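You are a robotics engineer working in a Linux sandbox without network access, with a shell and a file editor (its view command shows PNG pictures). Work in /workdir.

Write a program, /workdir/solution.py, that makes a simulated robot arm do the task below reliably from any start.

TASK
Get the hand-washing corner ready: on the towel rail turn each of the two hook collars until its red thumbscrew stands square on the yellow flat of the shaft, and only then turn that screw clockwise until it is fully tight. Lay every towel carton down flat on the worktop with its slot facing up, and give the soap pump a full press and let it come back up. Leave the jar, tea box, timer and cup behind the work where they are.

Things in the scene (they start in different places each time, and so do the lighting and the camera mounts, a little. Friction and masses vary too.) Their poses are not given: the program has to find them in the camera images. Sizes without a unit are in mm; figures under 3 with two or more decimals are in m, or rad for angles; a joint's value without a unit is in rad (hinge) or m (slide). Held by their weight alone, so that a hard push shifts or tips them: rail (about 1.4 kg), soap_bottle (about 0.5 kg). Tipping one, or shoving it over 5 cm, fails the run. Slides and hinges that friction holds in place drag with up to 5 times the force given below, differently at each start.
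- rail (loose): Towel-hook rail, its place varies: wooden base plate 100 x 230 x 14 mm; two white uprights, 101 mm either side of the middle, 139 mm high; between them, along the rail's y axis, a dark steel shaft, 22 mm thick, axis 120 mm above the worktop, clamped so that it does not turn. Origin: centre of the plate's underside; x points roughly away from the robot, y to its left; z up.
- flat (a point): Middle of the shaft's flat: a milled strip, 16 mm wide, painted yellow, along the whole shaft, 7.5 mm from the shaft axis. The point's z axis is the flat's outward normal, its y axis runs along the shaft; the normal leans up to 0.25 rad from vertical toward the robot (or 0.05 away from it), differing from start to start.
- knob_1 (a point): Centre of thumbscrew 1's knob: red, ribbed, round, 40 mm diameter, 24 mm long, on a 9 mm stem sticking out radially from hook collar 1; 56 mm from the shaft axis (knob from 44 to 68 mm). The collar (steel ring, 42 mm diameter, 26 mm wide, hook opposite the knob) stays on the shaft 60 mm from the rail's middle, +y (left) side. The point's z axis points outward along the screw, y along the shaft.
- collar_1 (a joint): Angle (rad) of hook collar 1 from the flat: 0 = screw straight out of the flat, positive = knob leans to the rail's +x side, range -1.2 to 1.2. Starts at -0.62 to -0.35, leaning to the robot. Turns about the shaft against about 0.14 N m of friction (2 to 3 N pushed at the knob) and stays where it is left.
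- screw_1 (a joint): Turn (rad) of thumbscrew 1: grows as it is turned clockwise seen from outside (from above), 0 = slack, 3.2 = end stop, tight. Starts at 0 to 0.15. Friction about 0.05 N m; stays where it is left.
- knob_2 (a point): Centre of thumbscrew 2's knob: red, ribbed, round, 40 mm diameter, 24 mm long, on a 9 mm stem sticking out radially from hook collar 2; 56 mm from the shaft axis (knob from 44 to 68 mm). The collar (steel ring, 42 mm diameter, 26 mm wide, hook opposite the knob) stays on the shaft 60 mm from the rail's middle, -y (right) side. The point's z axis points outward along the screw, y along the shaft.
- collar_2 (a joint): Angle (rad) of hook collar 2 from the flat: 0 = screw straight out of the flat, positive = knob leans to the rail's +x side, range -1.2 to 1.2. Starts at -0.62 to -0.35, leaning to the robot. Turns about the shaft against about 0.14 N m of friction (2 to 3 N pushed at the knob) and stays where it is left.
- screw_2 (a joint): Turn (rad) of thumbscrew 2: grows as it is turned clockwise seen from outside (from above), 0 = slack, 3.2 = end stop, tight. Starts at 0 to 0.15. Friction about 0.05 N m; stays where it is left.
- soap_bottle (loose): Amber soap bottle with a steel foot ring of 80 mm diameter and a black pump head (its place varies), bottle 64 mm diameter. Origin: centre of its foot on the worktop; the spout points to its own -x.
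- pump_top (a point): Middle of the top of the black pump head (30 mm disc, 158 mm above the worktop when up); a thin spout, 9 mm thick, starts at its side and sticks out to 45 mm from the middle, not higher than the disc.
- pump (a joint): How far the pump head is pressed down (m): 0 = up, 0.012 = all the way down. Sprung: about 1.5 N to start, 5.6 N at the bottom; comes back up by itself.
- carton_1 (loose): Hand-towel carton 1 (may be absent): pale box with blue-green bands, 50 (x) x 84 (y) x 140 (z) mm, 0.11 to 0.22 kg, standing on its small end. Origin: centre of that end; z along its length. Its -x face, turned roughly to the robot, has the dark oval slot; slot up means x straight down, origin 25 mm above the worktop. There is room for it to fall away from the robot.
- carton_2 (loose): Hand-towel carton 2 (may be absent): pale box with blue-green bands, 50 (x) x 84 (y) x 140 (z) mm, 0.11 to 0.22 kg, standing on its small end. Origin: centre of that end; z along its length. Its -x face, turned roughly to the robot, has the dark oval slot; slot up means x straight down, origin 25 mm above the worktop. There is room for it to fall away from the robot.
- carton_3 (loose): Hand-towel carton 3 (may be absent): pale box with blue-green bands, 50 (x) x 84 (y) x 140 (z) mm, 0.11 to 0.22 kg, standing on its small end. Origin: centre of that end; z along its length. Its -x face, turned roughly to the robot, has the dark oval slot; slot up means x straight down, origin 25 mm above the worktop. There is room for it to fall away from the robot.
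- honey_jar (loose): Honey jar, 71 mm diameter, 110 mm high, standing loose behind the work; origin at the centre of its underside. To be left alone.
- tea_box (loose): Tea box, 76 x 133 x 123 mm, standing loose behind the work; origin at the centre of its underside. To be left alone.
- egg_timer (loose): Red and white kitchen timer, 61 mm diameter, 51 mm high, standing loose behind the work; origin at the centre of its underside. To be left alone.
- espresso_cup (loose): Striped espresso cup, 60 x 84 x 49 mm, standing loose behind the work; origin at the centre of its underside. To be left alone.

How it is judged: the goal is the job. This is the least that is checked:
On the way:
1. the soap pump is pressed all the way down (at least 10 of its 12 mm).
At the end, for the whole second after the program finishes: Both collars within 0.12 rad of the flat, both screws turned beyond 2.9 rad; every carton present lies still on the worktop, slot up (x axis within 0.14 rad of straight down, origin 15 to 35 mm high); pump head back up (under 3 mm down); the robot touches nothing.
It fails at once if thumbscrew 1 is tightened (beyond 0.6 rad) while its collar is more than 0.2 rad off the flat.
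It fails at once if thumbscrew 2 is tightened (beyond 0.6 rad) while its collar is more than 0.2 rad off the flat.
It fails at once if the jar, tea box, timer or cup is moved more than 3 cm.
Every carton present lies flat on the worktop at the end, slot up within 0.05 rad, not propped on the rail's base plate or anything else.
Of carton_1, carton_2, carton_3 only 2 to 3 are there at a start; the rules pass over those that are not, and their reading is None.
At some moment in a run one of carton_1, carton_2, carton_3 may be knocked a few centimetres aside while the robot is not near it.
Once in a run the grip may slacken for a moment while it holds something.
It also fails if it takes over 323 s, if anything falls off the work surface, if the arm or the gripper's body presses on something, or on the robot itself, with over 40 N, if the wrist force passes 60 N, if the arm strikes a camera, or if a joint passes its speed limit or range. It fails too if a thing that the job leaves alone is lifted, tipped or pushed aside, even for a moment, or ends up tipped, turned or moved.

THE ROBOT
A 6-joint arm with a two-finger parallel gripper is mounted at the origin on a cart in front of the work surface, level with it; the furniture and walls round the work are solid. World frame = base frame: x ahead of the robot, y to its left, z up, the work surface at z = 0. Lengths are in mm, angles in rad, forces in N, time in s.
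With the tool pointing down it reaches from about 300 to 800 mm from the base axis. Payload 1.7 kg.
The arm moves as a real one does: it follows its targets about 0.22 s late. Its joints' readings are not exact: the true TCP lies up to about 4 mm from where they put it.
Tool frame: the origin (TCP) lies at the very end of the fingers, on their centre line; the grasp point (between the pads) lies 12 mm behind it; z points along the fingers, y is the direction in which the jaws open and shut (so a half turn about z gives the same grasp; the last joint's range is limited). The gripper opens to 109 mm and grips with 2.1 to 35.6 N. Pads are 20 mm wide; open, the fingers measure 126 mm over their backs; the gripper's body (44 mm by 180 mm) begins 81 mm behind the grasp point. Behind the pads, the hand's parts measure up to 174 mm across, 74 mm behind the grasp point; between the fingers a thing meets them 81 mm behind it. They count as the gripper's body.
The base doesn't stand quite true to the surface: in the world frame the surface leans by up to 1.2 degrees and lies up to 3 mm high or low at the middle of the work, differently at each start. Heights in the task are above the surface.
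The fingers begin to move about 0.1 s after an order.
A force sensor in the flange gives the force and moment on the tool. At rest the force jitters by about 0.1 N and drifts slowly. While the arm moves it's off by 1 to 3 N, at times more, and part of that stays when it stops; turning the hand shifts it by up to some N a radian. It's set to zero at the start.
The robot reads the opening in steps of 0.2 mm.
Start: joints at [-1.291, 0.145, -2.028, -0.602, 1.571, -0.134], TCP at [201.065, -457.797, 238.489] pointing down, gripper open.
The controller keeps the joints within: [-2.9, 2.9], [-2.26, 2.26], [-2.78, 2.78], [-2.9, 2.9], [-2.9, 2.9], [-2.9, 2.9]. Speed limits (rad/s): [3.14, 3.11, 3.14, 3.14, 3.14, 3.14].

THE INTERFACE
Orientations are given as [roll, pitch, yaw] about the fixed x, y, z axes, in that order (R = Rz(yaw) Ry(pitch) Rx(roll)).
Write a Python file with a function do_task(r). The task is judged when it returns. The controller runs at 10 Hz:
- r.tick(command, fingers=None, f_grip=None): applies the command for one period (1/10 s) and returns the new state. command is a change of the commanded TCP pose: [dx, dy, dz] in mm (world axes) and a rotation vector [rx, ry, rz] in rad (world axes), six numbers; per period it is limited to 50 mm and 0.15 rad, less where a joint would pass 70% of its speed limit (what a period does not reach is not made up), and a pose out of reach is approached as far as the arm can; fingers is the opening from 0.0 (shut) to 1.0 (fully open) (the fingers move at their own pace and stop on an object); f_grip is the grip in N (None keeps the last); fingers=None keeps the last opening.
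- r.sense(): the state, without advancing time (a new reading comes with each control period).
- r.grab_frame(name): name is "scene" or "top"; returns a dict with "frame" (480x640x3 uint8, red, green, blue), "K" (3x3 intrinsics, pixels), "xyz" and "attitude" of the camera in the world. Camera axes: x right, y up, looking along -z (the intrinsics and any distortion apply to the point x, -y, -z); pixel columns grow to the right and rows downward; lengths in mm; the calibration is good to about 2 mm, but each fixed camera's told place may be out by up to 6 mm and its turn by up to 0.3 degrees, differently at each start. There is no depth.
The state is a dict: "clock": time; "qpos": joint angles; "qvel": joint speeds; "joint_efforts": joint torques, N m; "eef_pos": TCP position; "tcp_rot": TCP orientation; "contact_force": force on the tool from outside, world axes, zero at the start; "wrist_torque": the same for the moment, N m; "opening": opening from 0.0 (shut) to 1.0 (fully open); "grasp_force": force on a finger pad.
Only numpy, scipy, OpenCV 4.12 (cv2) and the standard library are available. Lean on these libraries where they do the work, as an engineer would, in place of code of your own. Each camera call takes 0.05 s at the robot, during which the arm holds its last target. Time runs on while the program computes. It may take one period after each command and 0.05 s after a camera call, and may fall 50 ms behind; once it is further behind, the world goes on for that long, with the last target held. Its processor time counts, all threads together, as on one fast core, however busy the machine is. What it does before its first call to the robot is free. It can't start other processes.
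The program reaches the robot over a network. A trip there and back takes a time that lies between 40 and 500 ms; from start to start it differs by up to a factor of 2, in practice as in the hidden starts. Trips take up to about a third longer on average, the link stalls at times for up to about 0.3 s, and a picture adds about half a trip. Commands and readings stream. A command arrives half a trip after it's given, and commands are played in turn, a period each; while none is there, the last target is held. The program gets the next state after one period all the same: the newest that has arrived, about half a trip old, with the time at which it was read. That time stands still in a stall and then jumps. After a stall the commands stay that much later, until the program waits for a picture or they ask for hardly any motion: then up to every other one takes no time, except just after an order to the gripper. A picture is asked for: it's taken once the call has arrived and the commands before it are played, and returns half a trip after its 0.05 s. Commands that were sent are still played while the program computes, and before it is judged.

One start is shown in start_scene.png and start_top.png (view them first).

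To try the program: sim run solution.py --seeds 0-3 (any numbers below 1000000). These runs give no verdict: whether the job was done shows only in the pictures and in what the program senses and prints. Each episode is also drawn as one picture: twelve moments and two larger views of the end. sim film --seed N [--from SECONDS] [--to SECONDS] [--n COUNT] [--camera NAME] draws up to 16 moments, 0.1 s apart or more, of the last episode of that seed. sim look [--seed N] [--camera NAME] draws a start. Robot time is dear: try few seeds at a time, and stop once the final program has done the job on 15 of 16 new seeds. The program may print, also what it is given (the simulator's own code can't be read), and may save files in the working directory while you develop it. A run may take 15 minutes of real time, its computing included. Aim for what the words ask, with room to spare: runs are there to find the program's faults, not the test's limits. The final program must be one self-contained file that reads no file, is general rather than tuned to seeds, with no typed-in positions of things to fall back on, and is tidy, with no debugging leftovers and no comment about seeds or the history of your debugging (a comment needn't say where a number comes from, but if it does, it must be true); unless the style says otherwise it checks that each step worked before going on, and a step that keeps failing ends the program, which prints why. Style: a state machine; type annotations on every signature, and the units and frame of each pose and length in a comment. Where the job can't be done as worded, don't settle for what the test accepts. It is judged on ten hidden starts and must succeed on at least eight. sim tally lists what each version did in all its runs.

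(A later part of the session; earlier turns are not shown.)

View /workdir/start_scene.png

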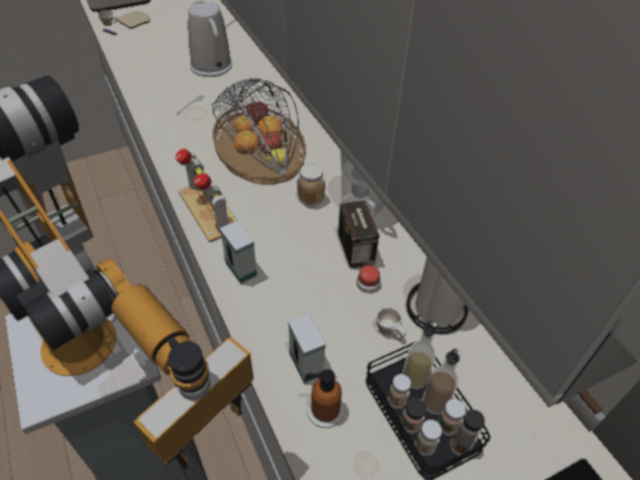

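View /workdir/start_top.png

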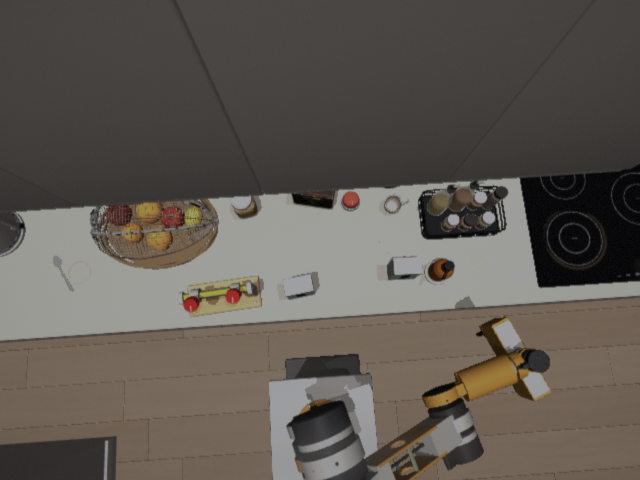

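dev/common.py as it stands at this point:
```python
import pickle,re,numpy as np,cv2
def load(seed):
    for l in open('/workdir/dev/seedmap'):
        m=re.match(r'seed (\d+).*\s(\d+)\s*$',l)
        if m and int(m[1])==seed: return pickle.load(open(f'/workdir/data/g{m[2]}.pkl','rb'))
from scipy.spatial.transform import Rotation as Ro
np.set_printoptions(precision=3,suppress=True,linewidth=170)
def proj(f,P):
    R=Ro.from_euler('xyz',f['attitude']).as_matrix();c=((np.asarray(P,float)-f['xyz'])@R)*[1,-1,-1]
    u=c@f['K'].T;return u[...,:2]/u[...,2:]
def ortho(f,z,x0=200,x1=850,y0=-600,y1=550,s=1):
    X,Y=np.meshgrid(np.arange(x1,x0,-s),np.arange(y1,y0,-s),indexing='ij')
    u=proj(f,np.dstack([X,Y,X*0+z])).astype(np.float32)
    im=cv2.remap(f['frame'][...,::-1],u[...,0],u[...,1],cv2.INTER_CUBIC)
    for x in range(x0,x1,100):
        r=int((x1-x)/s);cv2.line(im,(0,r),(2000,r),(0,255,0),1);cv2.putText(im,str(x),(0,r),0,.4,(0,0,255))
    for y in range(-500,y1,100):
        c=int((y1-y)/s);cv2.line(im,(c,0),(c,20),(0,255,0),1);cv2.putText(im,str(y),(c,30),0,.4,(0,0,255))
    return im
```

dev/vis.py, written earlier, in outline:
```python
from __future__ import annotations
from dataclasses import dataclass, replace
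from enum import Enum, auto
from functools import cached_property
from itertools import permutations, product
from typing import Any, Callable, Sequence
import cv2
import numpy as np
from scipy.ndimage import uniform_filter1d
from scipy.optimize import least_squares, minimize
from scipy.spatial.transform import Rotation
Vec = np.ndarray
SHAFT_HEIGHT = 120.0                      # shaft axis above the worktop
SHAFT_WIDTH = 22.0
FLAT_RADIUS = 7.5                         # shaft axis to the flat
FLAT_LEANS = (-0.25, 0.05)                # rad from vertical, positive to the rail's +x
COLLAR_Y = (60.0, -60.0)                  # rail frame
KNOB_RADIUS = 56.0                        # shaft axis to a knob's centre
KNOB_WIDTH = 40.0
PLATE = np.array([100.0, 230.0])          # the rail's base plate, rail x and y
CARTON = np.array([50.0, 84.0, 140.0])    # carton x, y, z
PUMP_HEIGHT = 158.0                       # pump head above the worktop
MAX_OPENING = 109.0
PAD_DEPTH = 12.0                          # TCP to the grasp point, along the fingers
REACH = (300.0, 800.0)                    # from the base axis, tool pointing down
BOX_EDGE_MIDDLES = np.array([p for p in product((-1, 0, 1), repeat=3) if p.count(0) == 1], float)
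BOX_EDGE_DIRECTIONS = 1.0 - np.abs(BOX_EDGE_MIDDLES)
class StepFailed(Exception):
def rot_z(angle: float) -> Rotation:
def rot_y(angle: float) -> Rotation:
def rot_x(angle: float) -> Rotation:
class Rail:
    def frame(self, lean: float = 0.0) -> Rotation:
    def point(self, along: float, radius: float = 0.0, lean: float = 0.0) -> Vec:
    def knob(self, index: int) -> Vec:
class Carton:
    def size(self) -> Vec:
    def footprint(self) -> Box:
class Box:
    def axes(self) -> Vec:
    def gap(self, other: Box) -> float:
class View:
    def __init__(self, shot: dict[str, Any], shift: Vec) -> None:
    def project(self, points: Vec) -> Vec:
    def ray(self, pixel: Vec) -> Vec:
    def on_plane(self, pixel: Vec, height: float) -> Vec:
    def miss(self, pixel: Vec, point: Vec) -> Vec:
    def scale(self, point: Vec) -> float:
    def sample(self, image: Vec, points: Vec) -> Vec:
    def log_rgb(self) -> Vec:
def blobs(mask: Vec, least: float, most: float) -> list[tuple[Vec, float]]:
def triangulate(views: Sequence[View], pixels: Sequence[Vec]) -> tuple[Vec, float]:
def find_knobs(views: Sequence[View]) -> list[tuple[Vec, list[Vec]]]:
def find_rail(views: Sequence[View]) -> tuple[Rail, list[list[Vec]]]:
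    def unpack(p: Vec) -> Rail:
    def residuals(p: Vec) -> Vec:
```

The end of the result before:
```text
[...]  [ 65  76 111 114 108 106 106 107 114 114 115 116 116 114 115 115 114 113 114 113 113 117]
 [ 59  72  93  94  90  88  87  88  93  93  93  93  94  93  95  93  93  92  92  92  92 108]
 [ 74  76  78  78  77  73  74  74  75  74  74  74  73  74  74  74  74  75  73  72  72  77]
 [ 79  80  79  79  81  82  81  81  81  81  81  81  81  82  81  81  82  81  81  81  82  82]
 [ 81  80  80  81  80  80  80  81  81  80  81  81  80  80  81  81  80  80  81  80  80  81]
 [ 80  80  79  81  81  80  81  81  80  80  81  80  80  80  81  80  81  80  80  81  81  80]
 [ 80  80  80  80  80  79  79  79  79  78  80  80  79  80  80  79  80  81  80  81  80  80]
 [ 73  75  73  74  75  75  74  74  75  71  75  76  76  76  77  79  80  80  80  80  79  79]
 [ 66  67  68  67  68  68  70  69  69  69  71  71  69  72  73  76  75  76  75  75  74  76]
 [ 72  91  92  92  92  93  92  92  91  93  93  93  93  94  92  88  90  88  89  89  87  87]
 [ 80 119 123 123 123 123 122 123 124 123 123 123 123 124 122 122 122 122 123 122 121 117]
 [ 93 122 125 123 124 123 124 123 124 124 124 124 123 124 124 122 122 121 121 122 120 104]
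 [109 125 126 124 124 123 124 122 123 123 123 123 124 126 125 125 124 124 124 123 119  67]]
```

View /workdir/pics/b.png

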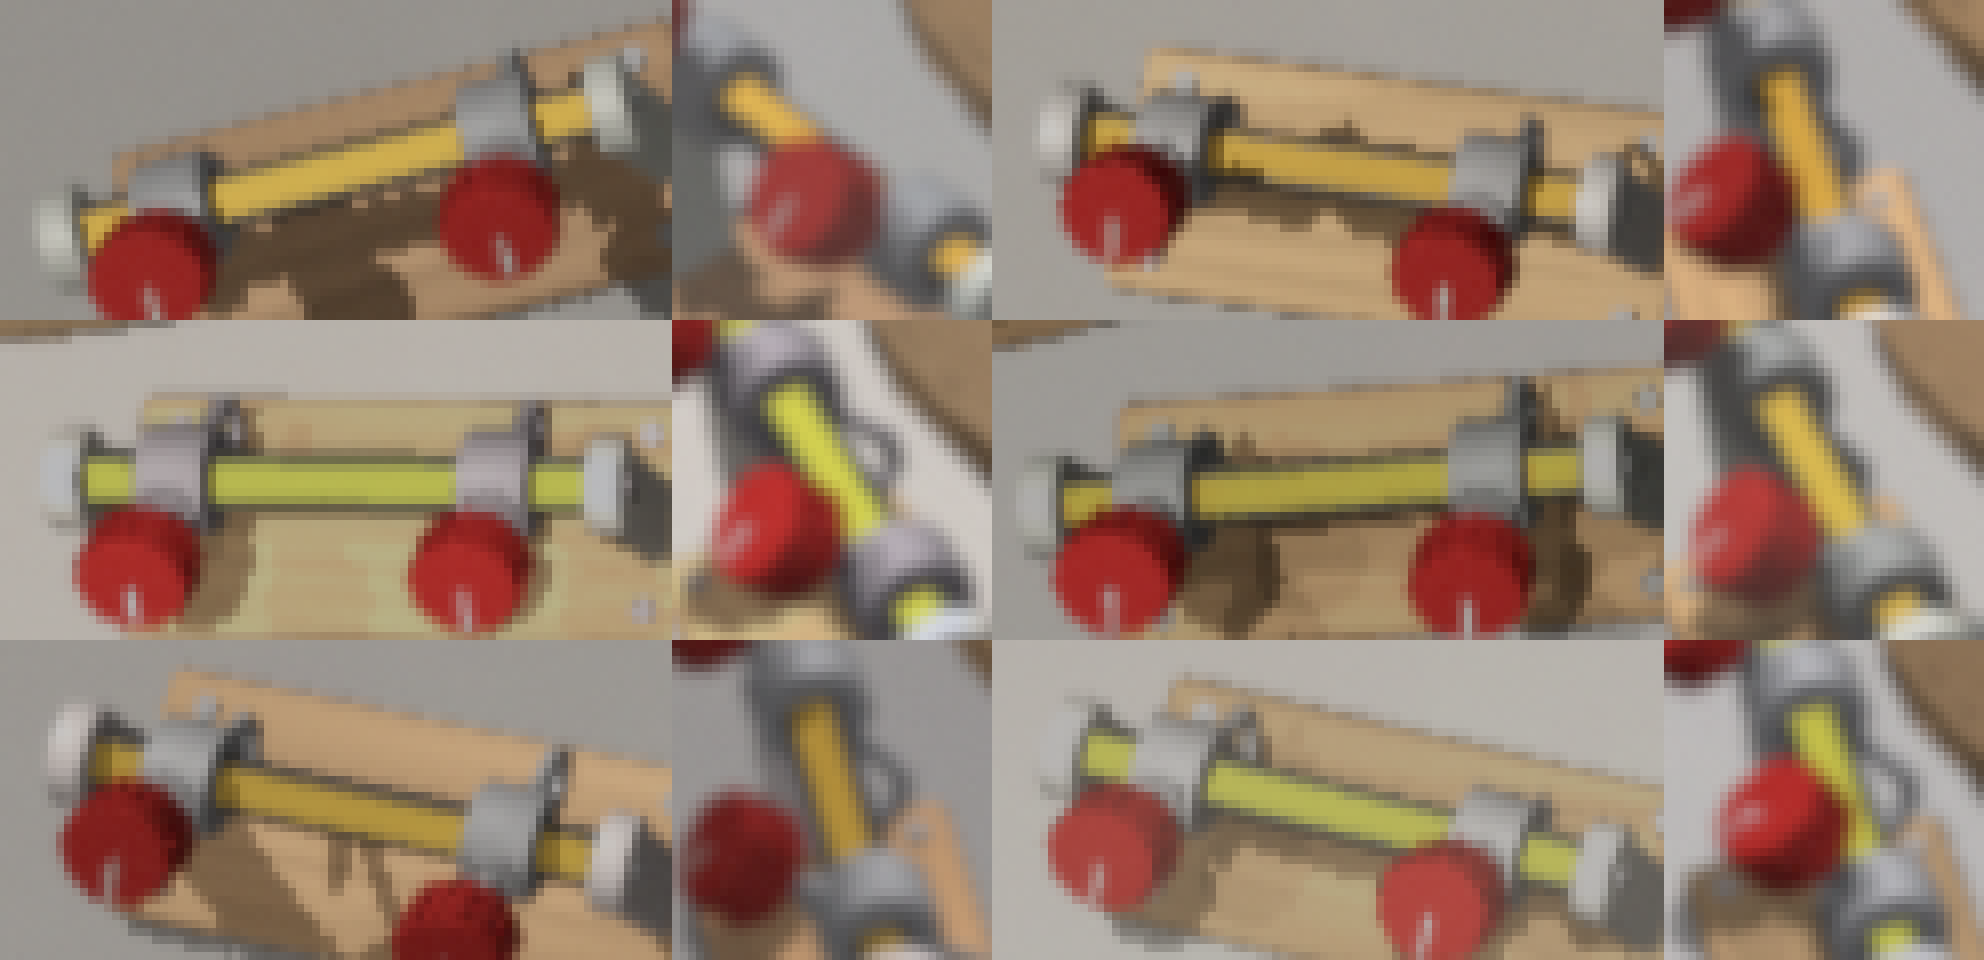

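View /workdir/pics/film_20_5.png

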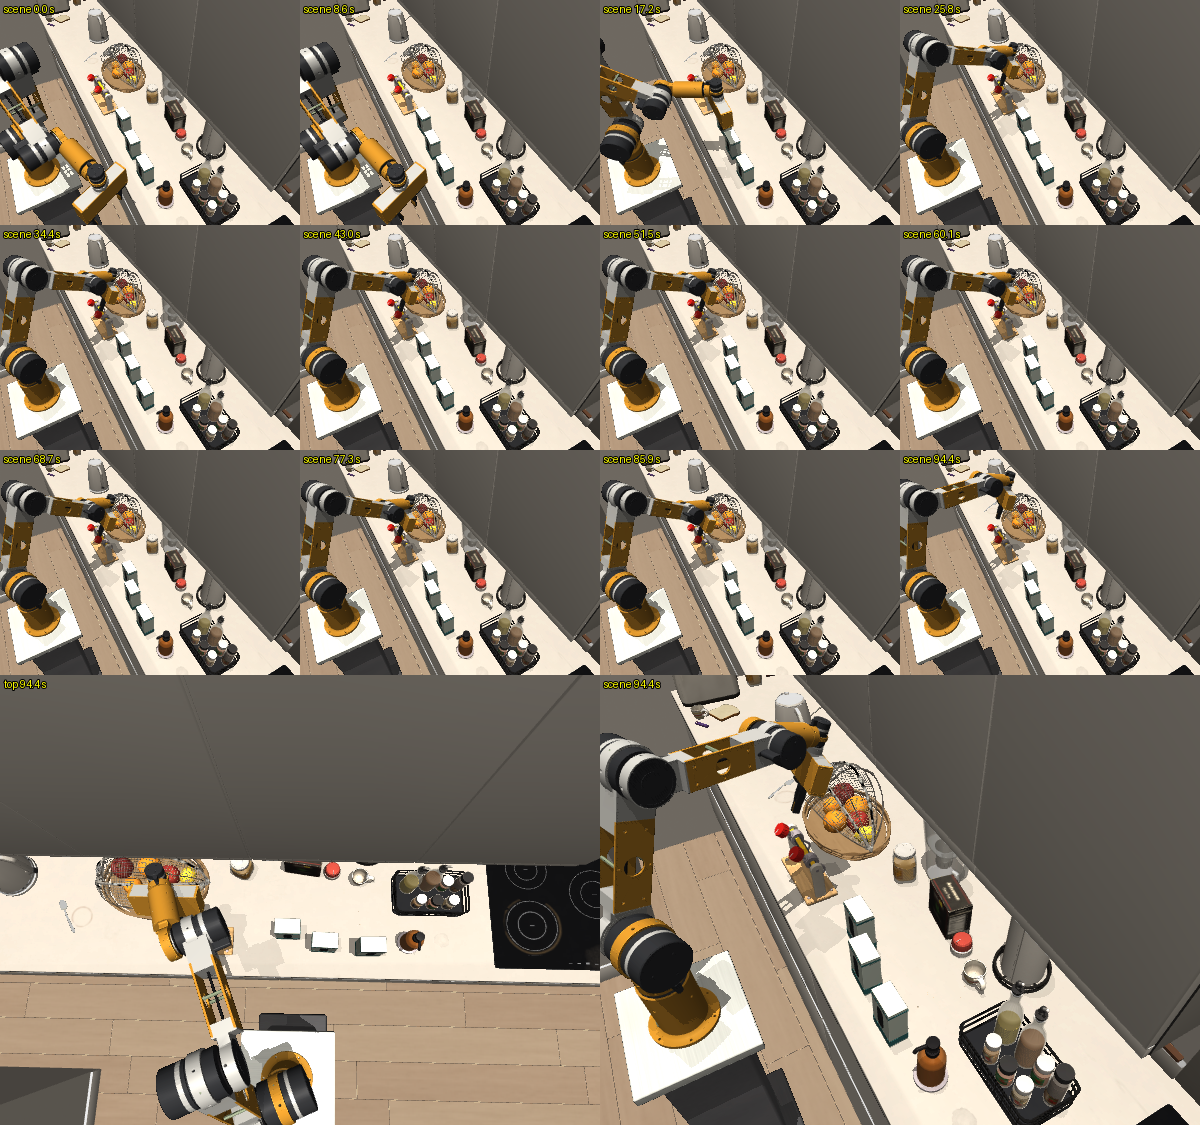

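```bash
cd /workdir/dev; cat > flat.py <<'E'
from common import *
from vis import *
from scipy.special import ndtr
def flat_lean(view,rail,span,wl=1.0,pad=2.0,tie=3.0,gam=1.0,show=False):
    mid=view.project(rail.centre);F=rail.frame().as_matrix()
    cols,rows=np.meshgrid(np.arange(-25,26)+int(mid[0]),np.arange(-25,26)+int(mid[1]))
    rays=np.dstack([cols,rows,np.ones_like(cols)])@np.linalg.inv(view.K).T@view.axes.T@F
    eye=(view.origin-rail.centre)@F;bear=np.arctan2(eye[0],eye[2])
    n=np.array([np.sin(bear),0,np.cos(bear)]);e=np.array([np.cos(bear),0,-np.sin(bear)])
    hit=eye+rays*((FLAT_RADIUS-eye@n)/(rays@n))[...,None];s=hit@e;t=hit[...,1]
    px=np.hypot(*np.gradient(s)).mean()
    rgb=view.rgb[rows,cols]
    red=cv2.dilate((rgb[...,0]>1.6*rgb[...,1]+5).astype(np.uint8),np.ones((5,5)))>0
    rgb=200*(rgb/200)**gam
    ok=(t>span[0])&(t<span[1])&~red
    y=np.clip((np.minimum(rgb[...,0],rgb[...,1])-rgb[...,2])/(rgb[...,1]+20)-.3,0,None)*ok*(abs(s)<20)
    s0=(y*s).sum()/y.sum()
    ok&=abs(s-s0)<11+pad*px
    s,t,c=s[ok],t[ok],rgb[ok]
    c=c@np.array([[1,0,-1],[-.5,1,-.5],[1/3,1/3,1/3]]).T
    knots=np.linspace(*span,int((span[1]-span[0])/6)+1);hat=np.clip(1-abs(t[:,None]-knots)/(knots[1]-knots[0]),0,None)
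    nk=len(knots);W=np.ones(len(s))
    def res(p,full=False):
        u=s-p[0]-p[1]*t/30;d=p[2]-bear
        ed=[-11,7.5*np.sin(d)-8*np.cos(d),7.5*np.sin(d)+8*np.cos(d),11]
        P=[ndtr((u-k)/(p[3]*px)) for k in ed]
        A=np.column_stack([P[0]-P[1],P[2]-P[3],P[1]-P[2],(P[1]-P[2])*t/30,hat*(1-P[0])[:,None],hat*P[3][:,None]])
        out=[];co=[]
        for ch,w in enumerate((1,1,wl)):
            Rg=np.zeros((3+2*(nk-1),A.shape[1]));Rg[0,:2]=np.array([1,-1])*(tie if ch==2 else 10)
            if ch<2:Rg[1,0]=Rg[2,1]=.3
            D=np.diff(np.eye(nk),axis=0)*.1;Rg[3:3+nk-1,4:4+nk]=D;Rg[3+nk-1:,4+nk:]=D
            M=np.vstack([A*W[:,None],Rg]);b=np.r_[c[:,ch]*W,np.zeros(len(Rg))]
            x=np.linalg.lstsq(M,b,rcond=None)[0];out.append(w*(M@x-b));co.append(x[:3])
            if full:out[-1]=w*(A@x-c[:,ch])
        return (np.array(out),np.array(co)) if full else np.concatenate(out)
    p=np.array([s0,0,-.1,.8])
    for it in range(3):
        o=least_squares(res,p,x_scale=[1,1,.1,.3],max_nfev=15);p=o.x
        r,co=res(p,True);r=np.linalg.norm(r,axis=0);W=1/np.sqrt(1+(r/(2*np.median(r)))**2)
    sd=np.sqrt(np.linalg.inv(o.jac.T@o.jac)[2,2]*2*o.cost/len(o.fun))
    if show:print('   ',p,round(sd,3),round(bear,2),np.median(r).round(1),co.T.round(0).tolist(),len(s))
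    return p[2],sd
if __name__=='__main__':
  for i in range(16):
    d=load(i);V=[View(d[n],np.zeros(3)) for n in ('top','scene')];rail,_=find_rail(V)
    lo,hi=max(rail.leans.max()+.35,-.25),min(rail.leans.min()+.62,.05)
    print(i,np.array([lo,hi]),'top',np.array([flat_lean(V[0],rail,(-27,33),**k)[0] for k in ({},dict(tie=.1),dict(wl=.2),dict(gam=2.2),dict(pad=3))]),'scene',np.array([flat_lean(V[1],rail,(-25,25),**k)[0] for k in ({},dict(tie=.1),dict(gam=2.2),dict(pad=3))]))
    flat_lean(V[0],rail,(-27,33),show=True);flat_lean(V[1],rail,(-25,25),show=True)
E
OMP_NUM_THREADS=1 python3 flat.py
```

```text
0 [-0.175 -0.107] top [-0.119 -0.125 -0.137 -0.125 -0.113] scene [-2.084 -2.151 -1.136 -2.095]
    [ 0.103 -0.058 -0.119  0.781] 0.005 -0.19 5.0 [[-33.0, -17.0, 51.0], [-33.0, -17.0, 51.0], [176.0, 48.0, 211.0]] 243
    [ 5.36   0.317 -2.084  1.756] 4.018 -0.55 1.1 [[-3.0, 1.0, 197.0], [-3.0, 1.0, 197.0], [23831.0, 3522.0, -21863.0]] 52
1 [-0.198 -0.03 ] top [-0.132 -0.146 -0.154 -0.152 -0.122] scene [-0.093 -0.093  0.165 -0.305]
    [ 0.38   0.012 -0.132  0.76 ] 0.004 -0.19 6.7 [[-19.0, -16.0, 48.0], [-19.0, -16.0, 49.0], [154.0, 48.0, 186.0]] 240
    [ 3.957 -0.053 -0.093  0.973] 0.015 -0.56 5.8 [[-8.0, -5.0, 45.0], [-8.0, -5.0, 45.0], [188.0, 41.0, 182.0]] 53
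2 [-0.14  -0.028] top [-0.055 -0.052 -0.063 -0.106 -0.05 ] scene [-0.488 -0.488 -0.69  -0.595]
    [-0.22   0.17  -0.055  0.769] 0.005 -0.09 6.3 [[-39.0, -15.0, 39.0], [-39.0, -15.0, 39.0], [156.0, 35.0, 179.0]] 228
    [-5.079  0.009 -0.488  1.106] 0.023 -0.16 4.9 [[-15.0, -7.0, 63.0], [-15.0, -7.0, 63.0], [187.0, 34.0, 170.0]] 88
3 [-0.25  -0.084] top [-0.131 -0.139 -0.142 -0.161 -0.103] scene [-0.583 -0.583  0.041 -0.618]
    [ 0.339  0.17  -0.131  0.776] 0.004 -0.15 6.6 [[-48.0, -17.0, 28.0], [-48.0, -17.0, 29.0], [161.0, 37.0, 178.0]] 233
    [ 1.314  0.99  -0.583  1.147] 0.039 -0.43 7.6 [[-28.0, -12.0, 24.0], [-28.0, -12.0, 24.0], [201.0, 37.0, 169.0]] 62
4 [-0.113  0.041] top [-0.03  -0.027 -0.035 -0.053 -0.036] scene [-0.106 -0.106 -0.092 -0.039]
    [-0.539 -0.085 -0.03   0.782] 0.004 -0.08 4.6 [[-27.0, -15.0, 45.0], [-27.0, -15.0, 45.0], [114.0, 59.0, 165.0]] 227
    [10.621  0.584 -0.106  4.726] 0.023 -0.13 10.6 [[-0.0, -0.0, -48919.0], [-0.0, -0.0, -48919.0], [-167.0, -81.0, 12039.0]] 72
5 [-0.25  -0.092] top [-0.101 -0.116 -0.118 -0.11  -0.108] scene [-0.128 -0.128 -0.317 -1.102]
    [ 0.237  0.04  -0.101  0.748] 0.003 -0.14 4.0 [[-20.0, -15.0, 31.0], [-20.0, -15.0, 32.0], [111.0, 62.0, 166.0]] 218
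    [-1.973  0.177 -0.128  0.862] 0.032 -0.28 4.4 [[-2.0, 3.0, 52.0], [-2.0, 3.0, 52.0], [134.0, 71.0, 158.0]] 87
/workdir/dev/flat.py:17: RuntimeWarning: invalid value encountered in scalar divide
  s0=(y*s).sum()/y.sum()
Traceback (most recent call last):
  File "/workdir/dev/flat.py", line 48, in <module>
    print(i,np.array([lo,hi]),'top',np.array([flat_lean(V[0],rail,(-27,33),**k)[0] for k in ({},dict(tie=.1),dict(wl=.2),dict(gam=2.2),dict(pad=3))]),'scene',np.array([flat_lean(V[1],rail,(-25,25),**k)[0] for k in ({},dict(tie=.1),dict(gam=2.2),dict(pad=3))]))
                                                                                                                                                                        ~~~~~~~~~^^^^^^^^^^^^^^^^^^^^^^^^
  File "/workdir/dev/flat.py", line 39, in flat_lean
    o=least_squares(res,p,x_scale=[1,1,.1,.3],max_nfev=15);p=o.x
ValueError: Initial guess is outside of provided bounds
```

```bash
cd /workdir/dev; sed -e 's/ed=\[-11,7.5\*np.sin(d)-8\*np.cos(d),7.5\*np.sin(d)+8\*np.cos(d),11\]/ed=[-p[4],7.5*np.sin(d)-p[5]*np.cos(d),7.5*np.sin(d)+p[5]*np.cos(d),p[4]]/' -e 's/p=np.array(\[s0,0,-.1,.8\])/p=np.array([s0,0,-.1,.8,11,8])/' -e 's/x_scale=\[1,1,.1,.3\]/x_scale=[1,1,.1,.3,1,1]/' -e 's/Rg\[2,1\]=.3/Rg[2,1]=10/' -e '/^if __name__/,$d' flat.py > flat2.py
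sed -i 's/red=cv2.dilate((rgb\[...,0\]>1.6\*rgb\[...,1\]+5)/red=cv2.dilate((rgb[...,0]>2*rgb[...,1]+15)/' flat.py flat2.py
cat > tf.py <<'E'
from common import *
from vis import *
import flat,flat2
for i in range(16):
    d=load(i);V=[View(d[n],np.zeros(3)) for n in ('top','scene')];rail,_=find_rail(V)
    lo,hi=max(rail.leans.max()+.35,-.25),min(rail.leans.min()+.62,.05)
    print(i,np.array([lo,hi]),'top',np.array([flat.flat_lean(V[0],rail,(-27,33),**k)[0] for k in ({},dict(tie=.1),dict(wl=.2),dict(gam=2.2),dict(pad=3))]))
    flat2.flat_lean(V[0],rail,(-27,33),show=True);flat2.flat_lean(V[0],rail,(-27,33),gam=2.2,show=True)
E
OMP_NUM_THREADS=1 python3 tf.py
```

```text
0 [-0.175 -0.107] top [-0.119 -0.125 -0.137 -0.125 -0.113]
    [ 0.627 -0.085 -0.174  0.623  9.824  7.282] 0.006 -0.19 4.6 [[-0.0, -0.0, 83.0], [0.0, -0.0, 83.0], [176.0, 47.0, 211.0]] 243
    [ 0.52  -0.077 -0.158  0.624 10.405  6.709] 0.006 -0.19 6.9 [[-0.0, -0.0, 28.0], [-0.0, -0.0, 30.0], [378.0, 66.0, 262.0]] 240
1 [-0.198 -0.03 ] top [-0.132 -0.146 -0.154 -0.152 -0.122]
    [ 0.387  0.011 -0.138  0.614 10.011  7.311] 0.003 -0.19 3.9 [[0.0, -0.0, 58.0], [0.0, -0.0, 59.0], [155.0, 48.0, 187.0]] 240
    [ 0.358  0.016 -0.125  0.598 10.584  6.664] 0.003 -0.19 6.8 [[0.0, -0.0, 17.0], [0.0, -0.0, 18.0], [285.0, 64.0, 202.0]] 240
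2 [-0.14  -0.028] top [-0.057 -0.055 -0.066 -0.106 -0.051]
    [-0.447  0.156 -0.018  0.679 11.123  7.4  ] 0.007 -0.09 5.7 [[0.0, -0.0, 67.0], [0.0, -0.0, 68.0], [156.0, 35.0, 179.0]] 229
    [-0.337  0.182 -0.025  0.648 11.685  6.775] 0.013 -0.09 7.8 [[-0.0, -0.0, 22.0], [-0.0, -0.0, 23.0], [277.0, 32.0, 183.0]] 227
3 [-0.25  -0.084] top [-0.129 -0.137 -0.14  -0.161 -0.099]
    [-0.251  0.161 -0.05   0.708 11.956  7.429] 0.008 -0.15 6.2 [[0.0, -0.0, 63.0], [0.0, -0.0, 66.0], [162.0, 37.0, 178.0]] 234
    [-0.492  0.129 -0.006  0.654 12.826  6.776] 0.009 -0.15 7.9 [[1.0, -0.0, 19.0], [0.0, -0.0, 22.0], [283.0, 33.0, 182.0]] 234
4 [-0.113  0.041] top [-0.029 -0.026 -0.035 -0.052 -0.035]
    [-0.584 -0.163 -0.016  0.658 10.704  7.267] 0.004 -0.08 4.1 [[-0.0, -0.0, 71.0], [-0.0, -0.0, 71.0], [115.0, 59.0, 165.0]] 228
    [-0.581 -0.166 -0.013  0.647 11.318  6.726] 0.005 -0.08 5.1 [[-0.0, -0.0, 22.0], [-0.0, -0.0, 23.0], [173.0, 89.0, 149.0]] 230
5 [-0.25  -0.092] top [-0.101 -0.117 -0.119 -0.11  -0.108]
    [ 0.233 -0.044 -0.099  0.705 11.111  7.474] 0.003 -0.14 3.5 [[0.0, -0.0, 57.0], [0.0, -0.0, 59.0], [112.0, 62.0, 166.0]] 219
    [ 0.245 -0.042 -0.097  0.705 11.897  6.726] 0.003 -0.14 4.0 [[0.0, -0.0, 15.0], [0.0, -0.0, 17.0], [169.0, 99.0, 152.0]] 219
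6 [-0.071  0.05 ] top [ 0.025  0.003 -0.016  0.009  0.031]
    [-1.311  0.02   0.054  0.666 10.516  7.122] 0.004 -0.12 3.5 [[0.0, -0.0, 76.0], [0.0, -0.0, 76.0], [119.0, 57.0, 169.0]] 218
    [-1.449  0.053  0.088  0.65  11.135  6.667] 0.004 -0.12 5.4 [[0.0, -0.0, 27.0], [0.0, -0.0, 27.0], [184.0, 87.0, 156.0]] 219
7 [-0.182 -0.15 ] top [-0.057 -0.072 -0.08  -0.108 -0.047]
    [-0.639  0.15  -0.001  0.701 11.618  7.413] 0.006 -0.12 5.2 [[0.0, -0.0, 54.0], [-0.0, -0.0, 57.0], [136.0, 54.0, 172.0]] 238
    [-0.63   0.11   0.008  0.678 12.467  6.701] 0.008 -0.12 6.5 [[0.0, -0.0, 13.0], [-0.0, -0.0, 17.0], [219.0, 76.0, 165.0]] 240
8 [-0.038  0.05 ] top [ 0.016  0.025  0.002 -0.017  0.01 ]
    [-1.281  0.103  0.049  0.647 10.731  7.357] 0.005 -0.09 4.1 [[-0.0, -0.0, 68.0], [-0.0, 0.0, 68.0], [108.0, 65.0, 169.0]] 225
    [-1.407  0.048  0.076  0.646 11.379  6.783] 0.007 -0.09 5.2 [[0.0, -0.0, 22.0], [-0.0, 0.0, 22.0], [166.0, 109.0, 157.0]] 227
9 [-0.056  0.05 ] top [-0.06  -0.094 -0.098 -0.082 -0.057]
    [-0.513  0.095 -0.037  0.674 10.34   7.167] 0.004 -0.19 5.3 [[0.0, -0.0, 65.0], [0.0, -0.0, 67.0], [132.0, 49.0, 168.0]] 224
    [-0.603  0.096 -0.006  0.67  11.06   6.703] 0.003 -0.19 6.1 [[0.0, -0.0, 18.0], [-0.0, -0.0, 21.0], [208.0, 65.0, 157.0]] 224
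10 [-0.161 -0.055] top [-0.016 -0.005 -0.022 -0.049 -0.024]
    [-0.853 -0.178  0.002  0.691 10.893  7.537] 0.003 -0.1 4.1 [[0.0, -0.0, 71.0], [0.0, -0.0, 70.0], [151.0, 40.0, 192.0]] 218
    [-0.938 -0.13   0.022  0.717 11.776  6.834] 0.004 -0.1 7.0 [[0.0, -1.0, 23.0], [0.0, -0.0, 22.0], [294.0, 52.0, 211.0]] 231
11 [-0.213 -0.162] top [-0.159 -0.176 -0.17  -0.143 -0.161]
    [ 0.741 -0.163 -0.176  0.643 10.394  7.141] 0.003 -0.08 4.7 [[0.0, -0.0, 68.0], [0.0, -0.0, 70.0], [155.0, 38.0, 167.0]] 239
    [ 0.814 -0.173 -0.187  0.623 10.967  6.568] 0.003 -0.08 7.5 [[0.0, -0.0, 19.0], [-0.0, -0.0, 22.0], [252.0, 34.0, 162.0]] 237
12 [-0.24  -0.009] top [-0.029 -0.036 -0.049 -0.079 -0.025]
    [-0.742 -0.071  0.004  0.649 10.69   7.361] 0.004 -0.17 3.6 [[0.0, -0.0, 60.0], [-0.0, -0.0, 61.0], [133.0, 55.0, 175.0]] 226
    [-0.868 -0.055  0.039  0.639 11.353  6.748] 0.007 -0.17 4.0 [[0.0, -0.0, 17.0], [-0.0, -0.0, 18.0], [220.0, 83.0, 173.0]] 231
13 [-0.202 -0.042] top [-0.174 -0.183 -0.182 -0.161 -0.178]
    [ 0.775  0.308 -0.183  0.654 10.579  7.154] 0.004 -0.11 4.1 [[0.0, -0.0, 76.0], [0.0, -0.0, 77.0], [143.0, 35.0, 166.0]] 229
    [ 0.867  0.314 -0.195  0.638 11.152  6.628] 0.004 -0.11 6.0 [[0.0, -0.0, 26.0], [0.0, -0.0, 27.0], [232.0, 34.0, 156.0]] 228
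14 [-0.138  0.05 ] top [-0.169 -0.153 -0.159 -0.164 -0.207]
    [ 0.178 -0.078 -0.137  0.709 11.146  7.312] 0.006 -0.22 4.7 [[-0.0, -0.0, 66.0], [0.0, -0.0, 63.0], [156.0, 40.0, 175.0]] 239
    [-0.031 -0.069 -0.115  0.661 11.599  6.605] 0.008 -0.22 5.8 [[-0.0, -0.0, 21.0], [0.0, -0.0, 18.0], [267.0, 41.0, 177.0]] 238
15 [-0.18  -0.043] top [-0.064 -0.069 -0.074 -0.078 -0.065]
    [-0.305  0.034 -0.049  0.664 10.665  7.245] 0.004 -0.1 2.9 [[0.0, -0.0, 79.0], [-0.0, -0.0, 79.0], [106.0, 55.0, 166.0]] 223
    [-0.232  0.043 -0.054  0.665 11.176  6.717] 0.005 -0.1 3.5 [[0.0, -0.0, 27.0], [-0.0, -0.0, 28.0], [163.0, 87.0, 149.0]] 225
```

```bash
cd /workdir/dev; python3 - <<'E'
s=open('flat2.py').read()
s=s.replace("u=s-p[0]-p[1]*t/30;d=p[2]-bear","u=s-p[0]-p[1]*t/30")
s=s.replace("ed=[-p[4],7.5*np.sin(d)-p[5]*np.cos(d),7.5*np.sin(d)+p[5]*np.cos(d),p[4]]","ed=[-p[2],-p[5],p[5],p[4]]")
s=s.replace("[s0,0,-.1,.8,11,8]","[s0,0,11,.8,11,7.3]").replace("x_scale=[1,1,.1,.3,1,1]","x_scale=[1,1,1,.3,1,1]")
s=s.replace("    ok&=abs(s-s0)<11+pad*px\n","    lum=rgb.mean(2);Ls=[[np.percentile(lum[ok&(k*(s-s0)>a)&(k*(s-s0)<b)],50) for a,b in((13.5,16.5),(16.5,20),(20,26))] for k in(-1,1)]\n    ok&=abs(s-s0)<11+pad*px\n")
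s=s.replace("    return p[2],sd","    return p,bear,np.array(Ls).round(0),co[2]")
open('flat3.py','w').write(s)
E
cat > tf.py <<'E'
from common import *
from vis import *
import flat3
np.set_printoptions(precision=2)
T=[]
for i in range(16):
    d=load(i);V=[View(d[n],np.zeros(3)) for n in ('top','scene')];rail,_=find_rail(V)
    lo,hi=max(rail.leans.max()+.35,-.25),min(rail.leans.min()+.62,.05)
    p,b,L,D=flat3.flat_lean(V[0],rail,(-27,33))
    print(i,np.array([lo,hi]),'near,far',np.array([b+(10.6-p[2])/-7.5*-1*-1*-1 if 0 else b+(p[2]-10.6)/7.5,b-(p[4]-10.6)/7.5]),p[[2,4,5,3]],L.tolist(),D)
    u=proj(d['top'],rail.centre).astype(int);T.append(cv2.resize(d['top']['frame'][u[1]-14:u[1]+14,u[0]-24:u[0]+20,::-1],None,fx=10,fy=10,interpolation=cv2.INTER_CUBIC))
cv2.imwrite('../pics/b.png',np.vstack([np.hstack(T[i:i+4]) for i in (0,4,8,12)]))
E
OMP_NUM_THREADS=1 python3 tf.py
```

View /workdir/pics/b.png

```text
0 [-0.17 -0.11] near,far [-0.28 -0.07] [9.92 9.73 7.28 0.62] [[92.0, 87.0, 85.0], [177.0, 178.0, 176.0]] [ 82.89  82.57 210.51]
1 [-0.2  -0.03] near,far [-0.22 -0.06] [10.38  9.64  7.3   0.61] [[154.0, 105.0, 96.0], [188.0, 182.0, 178.0]] [ 58.23  58.67 187.11]
2 [-0.14 -0.03] near,far [ 0.05 -0.09] [11.67 10.57  7.38  0.68] [[88.0, 99.0, 165.0], [189.0, 197.0, 198.0]] [ 67.39  67.96 178.74]
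3 [-0.25 -0.08] near,far [ 0.13 -0.23] [12.73 11.18  7.39  0.71] [[93.0, 183.0, 197.0], [175.0, 184.0, 179.0]] [ 63.05  66.15 177.99]
4 [-0.11  0.04] near,far [-0.   -0.03] [11.18 10.23  7.25  0.66] [[120.0, 117.0, 117.0], [168.0, 170.0, 171.0]] [ 70.72  70.86 164.95]
5 [-0.25 -0.09] near,far [-0.03 -0.17] [11.4  10.83  7.47  0.71] [[174.0, 175.0, 176.0], [163.0, 173.0, 175.0]] [ 57.21  58.52 166.2 ]
6 [-0.07  0.05] near,far [0.04 0.06] [11.84  9.19  7.01  0.67] [[174.0, 180.0, 146.0], [185.0, 184.0, 186.0]] [ 75.73  76.04 168.52]
7 [-0.18 -0.15] near,far [ 0.13 -0.14] [12.49 10.74  7.36  0.7 ] [[104.0, 145.0, 145.0], [173.0, 185.0, 185.0]] [ 54.09  57.44 171.57]
8 [-0.04  0.05] near,far [0.07 0.03] [11.81  9.66  7.28  0.65] [[92.0, 101.0, 122.0], [174.0, 178.0, 183.0]] [ 68.5   68.3  169.28]
9 [-0.06  0.05] near,far [-0.07 -0.  ] [11.51  9.17  7.08  0.67] [[175.0, 173.0, 177.0], [174.0, 177.0, 188.0]] [ 65.4   66.86 167.88]
10 [-0.16 -0.05] near,far [ 0.04 -0.04] [11.64 10.14  7.5   0.69] [[172.0, 176.0, 177.0], [185.0, 195.0, 194.0]] [ 70.74  69.73 191.65]
11 [-0.21 -0.16] near,far [-0.2  -0.15] [ 9.66 11.13  7.11  0.64] [[198.0, 189.0, 182.0], [188.0, 196.0, 202.0]] [ 67.9   70.28 167.09]
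12 [-0.24 -0.01] near,far [ 0.02 -0.01] [12.    9.38  7.25  0.65] [[94.0, 95.0, 120.0], [175.0, 175.0, 172.0]] [ 60.44  60.87 175.13]
13 [-0.2  -0.04] near,far [-0.19 -0.18] [10.06 11.1   7.14  0.65] [[179.0, 181.0, 174.0], [180.0, 197.0, 190.0]] [ 76.15  77.28 166.39]
14 [-0.14  0.05] near,far [-0.06 -0.21] [11.77 10.52  7.29  0.71] [[170.0, 176.0, 172.0], [94.0, 149.0, 182.0]] [ 65.62  63.12 175.21]
15 [-0.18 -0.04] near,far [-0.04 -0.06] [11.02 10.31  7.24  0.66] [[111.0, 121.0, 160.0], [158.0, 168.0, 170.0]] [ 78.91  79.47 166.18]
```

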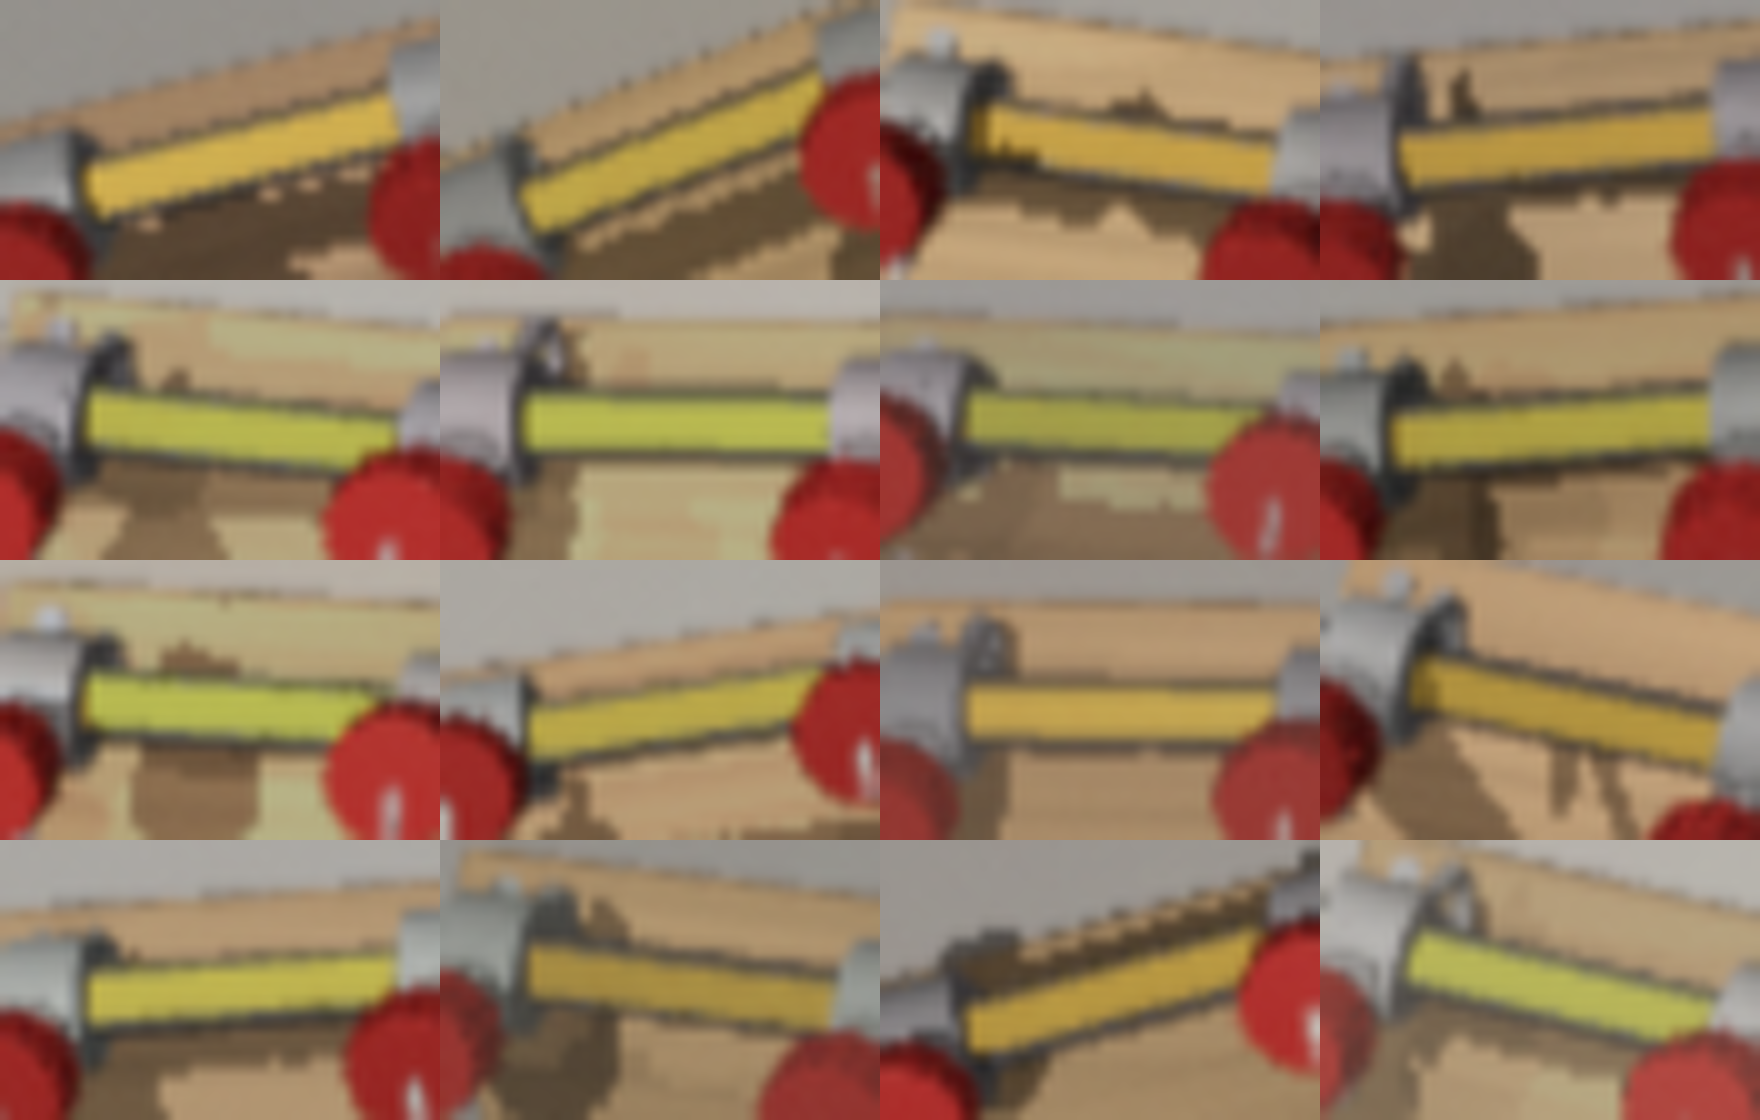

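```bash
cd /workdir/dev; cat > ik.py <<'E'
from vis import *
np.set_printoptions(precision=2,suppress=True)
def ik(p,R):
    z=R.apply([0,0,1]);w=p-224.41*z;r=np.hypot(*w[:2]);q1=np.arctan2(w[1],w[0])-np.arcsin(66.82/r)
    e=np.array([np.cos(q1),np.sin(q1),0]);n=np.array([-e[1],e[0],0])
    l=np.cross(z,n);l/=np.linalg.norm(l);l*=np.sign(l@e)
    j=w-203.75*l;a,h=j@e,j[2]-270.63;d2=a*a+h*h
    q3=-np.arccos((d2-360.83**2-290.85**2)/(2*360.83*290.85))
    return np.array([q1,q3,a,j[2]])
print(ik(np.array([201.,-457.8,238.5]),tool_down(rot_z(0))))
for c,yaw in (((405,275,120),.35),((405,275,120),0),((440,300,120),.3),((440,300,120),0)):
  for lean in (-.87,-.6):
    r=Rail(np.array(c,float),yaw,np.array([lean]*2))
    print(c,yaw,lean,[ik(r.knob(1)+(r.frame(lean)*rot_x(-s)).apply([0,0,20]),tool_down(r.frame(lean)*rot_x(-s))) for s in (0,.25,.4)])
E
python3 ik.py
```

```text
[ -1.29  -2.03 291.75 462.91]
(405, 275, 120) 0.35 -0.87 [array([  0.32,  -2.7 , 111.81, 158.01]), array([  0.55,  -2.65, 131.62, 159.24]), array([  0.66,  -2.62, 145.35, 162.92])]
(405, 275, 120) 0.35 -0.6 [array([  0.33,  -2.78, 135.41, 252.92]), array([  0.52,  -2.72, 152.12, 253.91]), array([  0.61,  -2.67, 165.14, 257.05])]
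(405, 275, 120) 0 -0.87 [array([  0.64,  -2.71, 121.46, 173.5 ]), array([  0.78,  -2.7 , 145.01, 209.44]), array([  0.84,  -2.67, 162.9 , 241.3 ])]
(405, 275, 120) 0 -0.6 [array([  0.53,  -2.78, 136.27, 264.32]), array([  0.67,  -2.67, 166.28, 295.46]), array([  0.73,  -2.57, 189.44, 318.26])]
(440, 300, 120) 0.3 -0.87 [array([  0.4 ,  -2.58, 156.16, 158.34]), array([  0.6 ,  -2.53, 175.85, 163.47]), array([  0.69,  -2.5 , 189.54, 169.22])]
(440, 300, 120) 0.3 -0.6 [array([  0.39,  -2.63, 178.1 , 253.19]), array([  0.55,  -2.57, 196.1 , 258.66]), array([  0.63,  -2.52, 209.96, 263.95])]
(440, 300, 120) 0 -0.87 [array([  0.64,  -2.59, 164.42, 173.33]), array([  0.77,  -2.56, 187.85, 206.56]), array([  0.81,  -2.53, 205.2 , 235.97])]
(440, 300, 120) 0 -0.6 [array([  0.54,  -2.63, 179.57, 264.83]), array([  0.67,  -2.52, 209.09, 294.84]), array([  0.72,  -2.43, 231.8 , 316.48])]
```

```bash
cd /workdir/dev; sed -i '/^for c,yaw/,$d' ik.py; cat >> ik.py <<'E'
if __name__=='__main__':
 for c,yaw in (((405,275,120),.38),((405,275,120),-.15),((440,300,120),.1),((470,340,120),.1)):
  for k in (1,0):
   for s in (0,.5,.7,.9):
    o=[];W=[]
    for lean in np.linspace(-.87,.05,10):
      r=Rail(np.array(c,float),yaw,np.array([lean]*2));Fr=r.frame(lean)*rot_x(-s)
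      o.append(ik(r.knob(k)+Fr.apply([0,0,20]),tool_down(Fr)));W.append(r.knob(k)+Fr.apply([0,0,212]))
    o=np.array(o);print(c,yaw,k,s,o[:,1].min().round(2),o[:,2].min().round(),o[:,3].min().round(),W[-1].round())
E
python3 ik.py
```

```text
[ -1.29  -2.03 291.75 462.91]
(405, 275, 120) 0.38 1 0 -2.79 112.0 158.0 [440. 224. 388.]
(405, 275, 120) 0.38 1 0.5 -2.66 154.0 162.0 [401. 318. 362.]
(405, 275, 120) 0.38 1 0.7 -2.6 171.0 178.0 [387. 350. 338.]
(405, 275, 120) 0.38 1 0.9 -2.56 191.0 219.0 [374. 377. 308.]
(405, 275, 120) 0.38 0 0 -2.66 154.0 162.0 [395. 336. 388.]
(405, 275, 120) 0.38 0 0.5 -2.52 200.0 210.0 [356. 430. 362.]
(405, 275, 120) 0.38 0 0.7 -2.46 228.0 256.0 [342. 462. 338.]
(405, 275, 120) 0.38 0 0.9 -2.26 282.0 322.0 [330. 488. 308.]
(405, 275, 120) -0.15 1 0 -2.77 130.0 193.0 [409. 214. 388.]
(405, 275, 120) -0.15 1 0.5 -2.5 211.0 320.0 [423. 314. 362.]
(405, 275, 120) -0.15 1 0.7 -2.22 279.0 372.0 [427. 349. 338.]
(405, 275, 120) -0.15 1 0.9 -1.89 360.0 403.0 [430. 378. 308.]
(405, 275, 120) -0.15 0 0 -2.44 229.0 216.0 [427. 332. 388.]
(405, 275, 120) -0.15 0 0.5 -2.06 332.0 352.0 [441. 433. 362.]
(405, 275, 120) -0.15 0 0.7 -1.74 406.0 394.0 [445. 468. 338.]
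(405, 275, 120) -0.15 0 0.9 -1.37 484.0 414.0 [448. 497. 308.]
(440, 300, 120) 0.1 1 0 -2.64 160.0 166.0 [459. 242. 388.]
(440, 300, 120) 0.1 1 0.5 -2.51 209.0 227.0 [448. 343. 362.]
(440, 300, 120) 0.1 1 0.7 -2.41 242.0 280.0 [443. 377. 338.]
(440, 300, 120) 0.1 1 0.9 -2.15 307.0 343.0 [439. 406. 308.]
(440, 300, 120) 0.1 0 0 -2.41 235.0 180.0 [447. 361. 388.]
(440, 300, 120) 0.1 0 0.5 -2.22 297.0 278.0 [436. 462. 362.]
(440, 300, 120) 0.1 0 0.7 -2.0 351.0 336.0 [431. 497. 338.]
(440, 300, 120) 0.1 0 0.9 -1.65 431.0 383.0 [427. 526. 308.]
(470, 340, 120) 0.1 1 0 -2.48 209.0 167.0 [489. 282. 388.]
(470, 340, 120) 0.1 1 0.5 -2.34 258.0 231.0 [478. 383. 362.]
(470, 340, 120) 0.1 1 0.7 -2.23 293.0 283.0 [473. 417. 338.]
(470, 340, 120) 0.1 1 0.9 -1.97 358.0 345.0 [469. 446. 308.]
(470, 340, 120) 0.1 0 0 -2.24 285.0 181.0 [477. 401. 388.]
(470, 340, 120) 0.1 0 0.5 -2.04 347.0 276.0 [466. 502. 362.]
(470, 340, 120) 0.1 0 0.7 -1.82 400.0 334.0 [461. 537. 338.]
(470, 340, 120) 0.1 0 0.9 -1.44 479.0 381.0 [457. 566. 308.]
```

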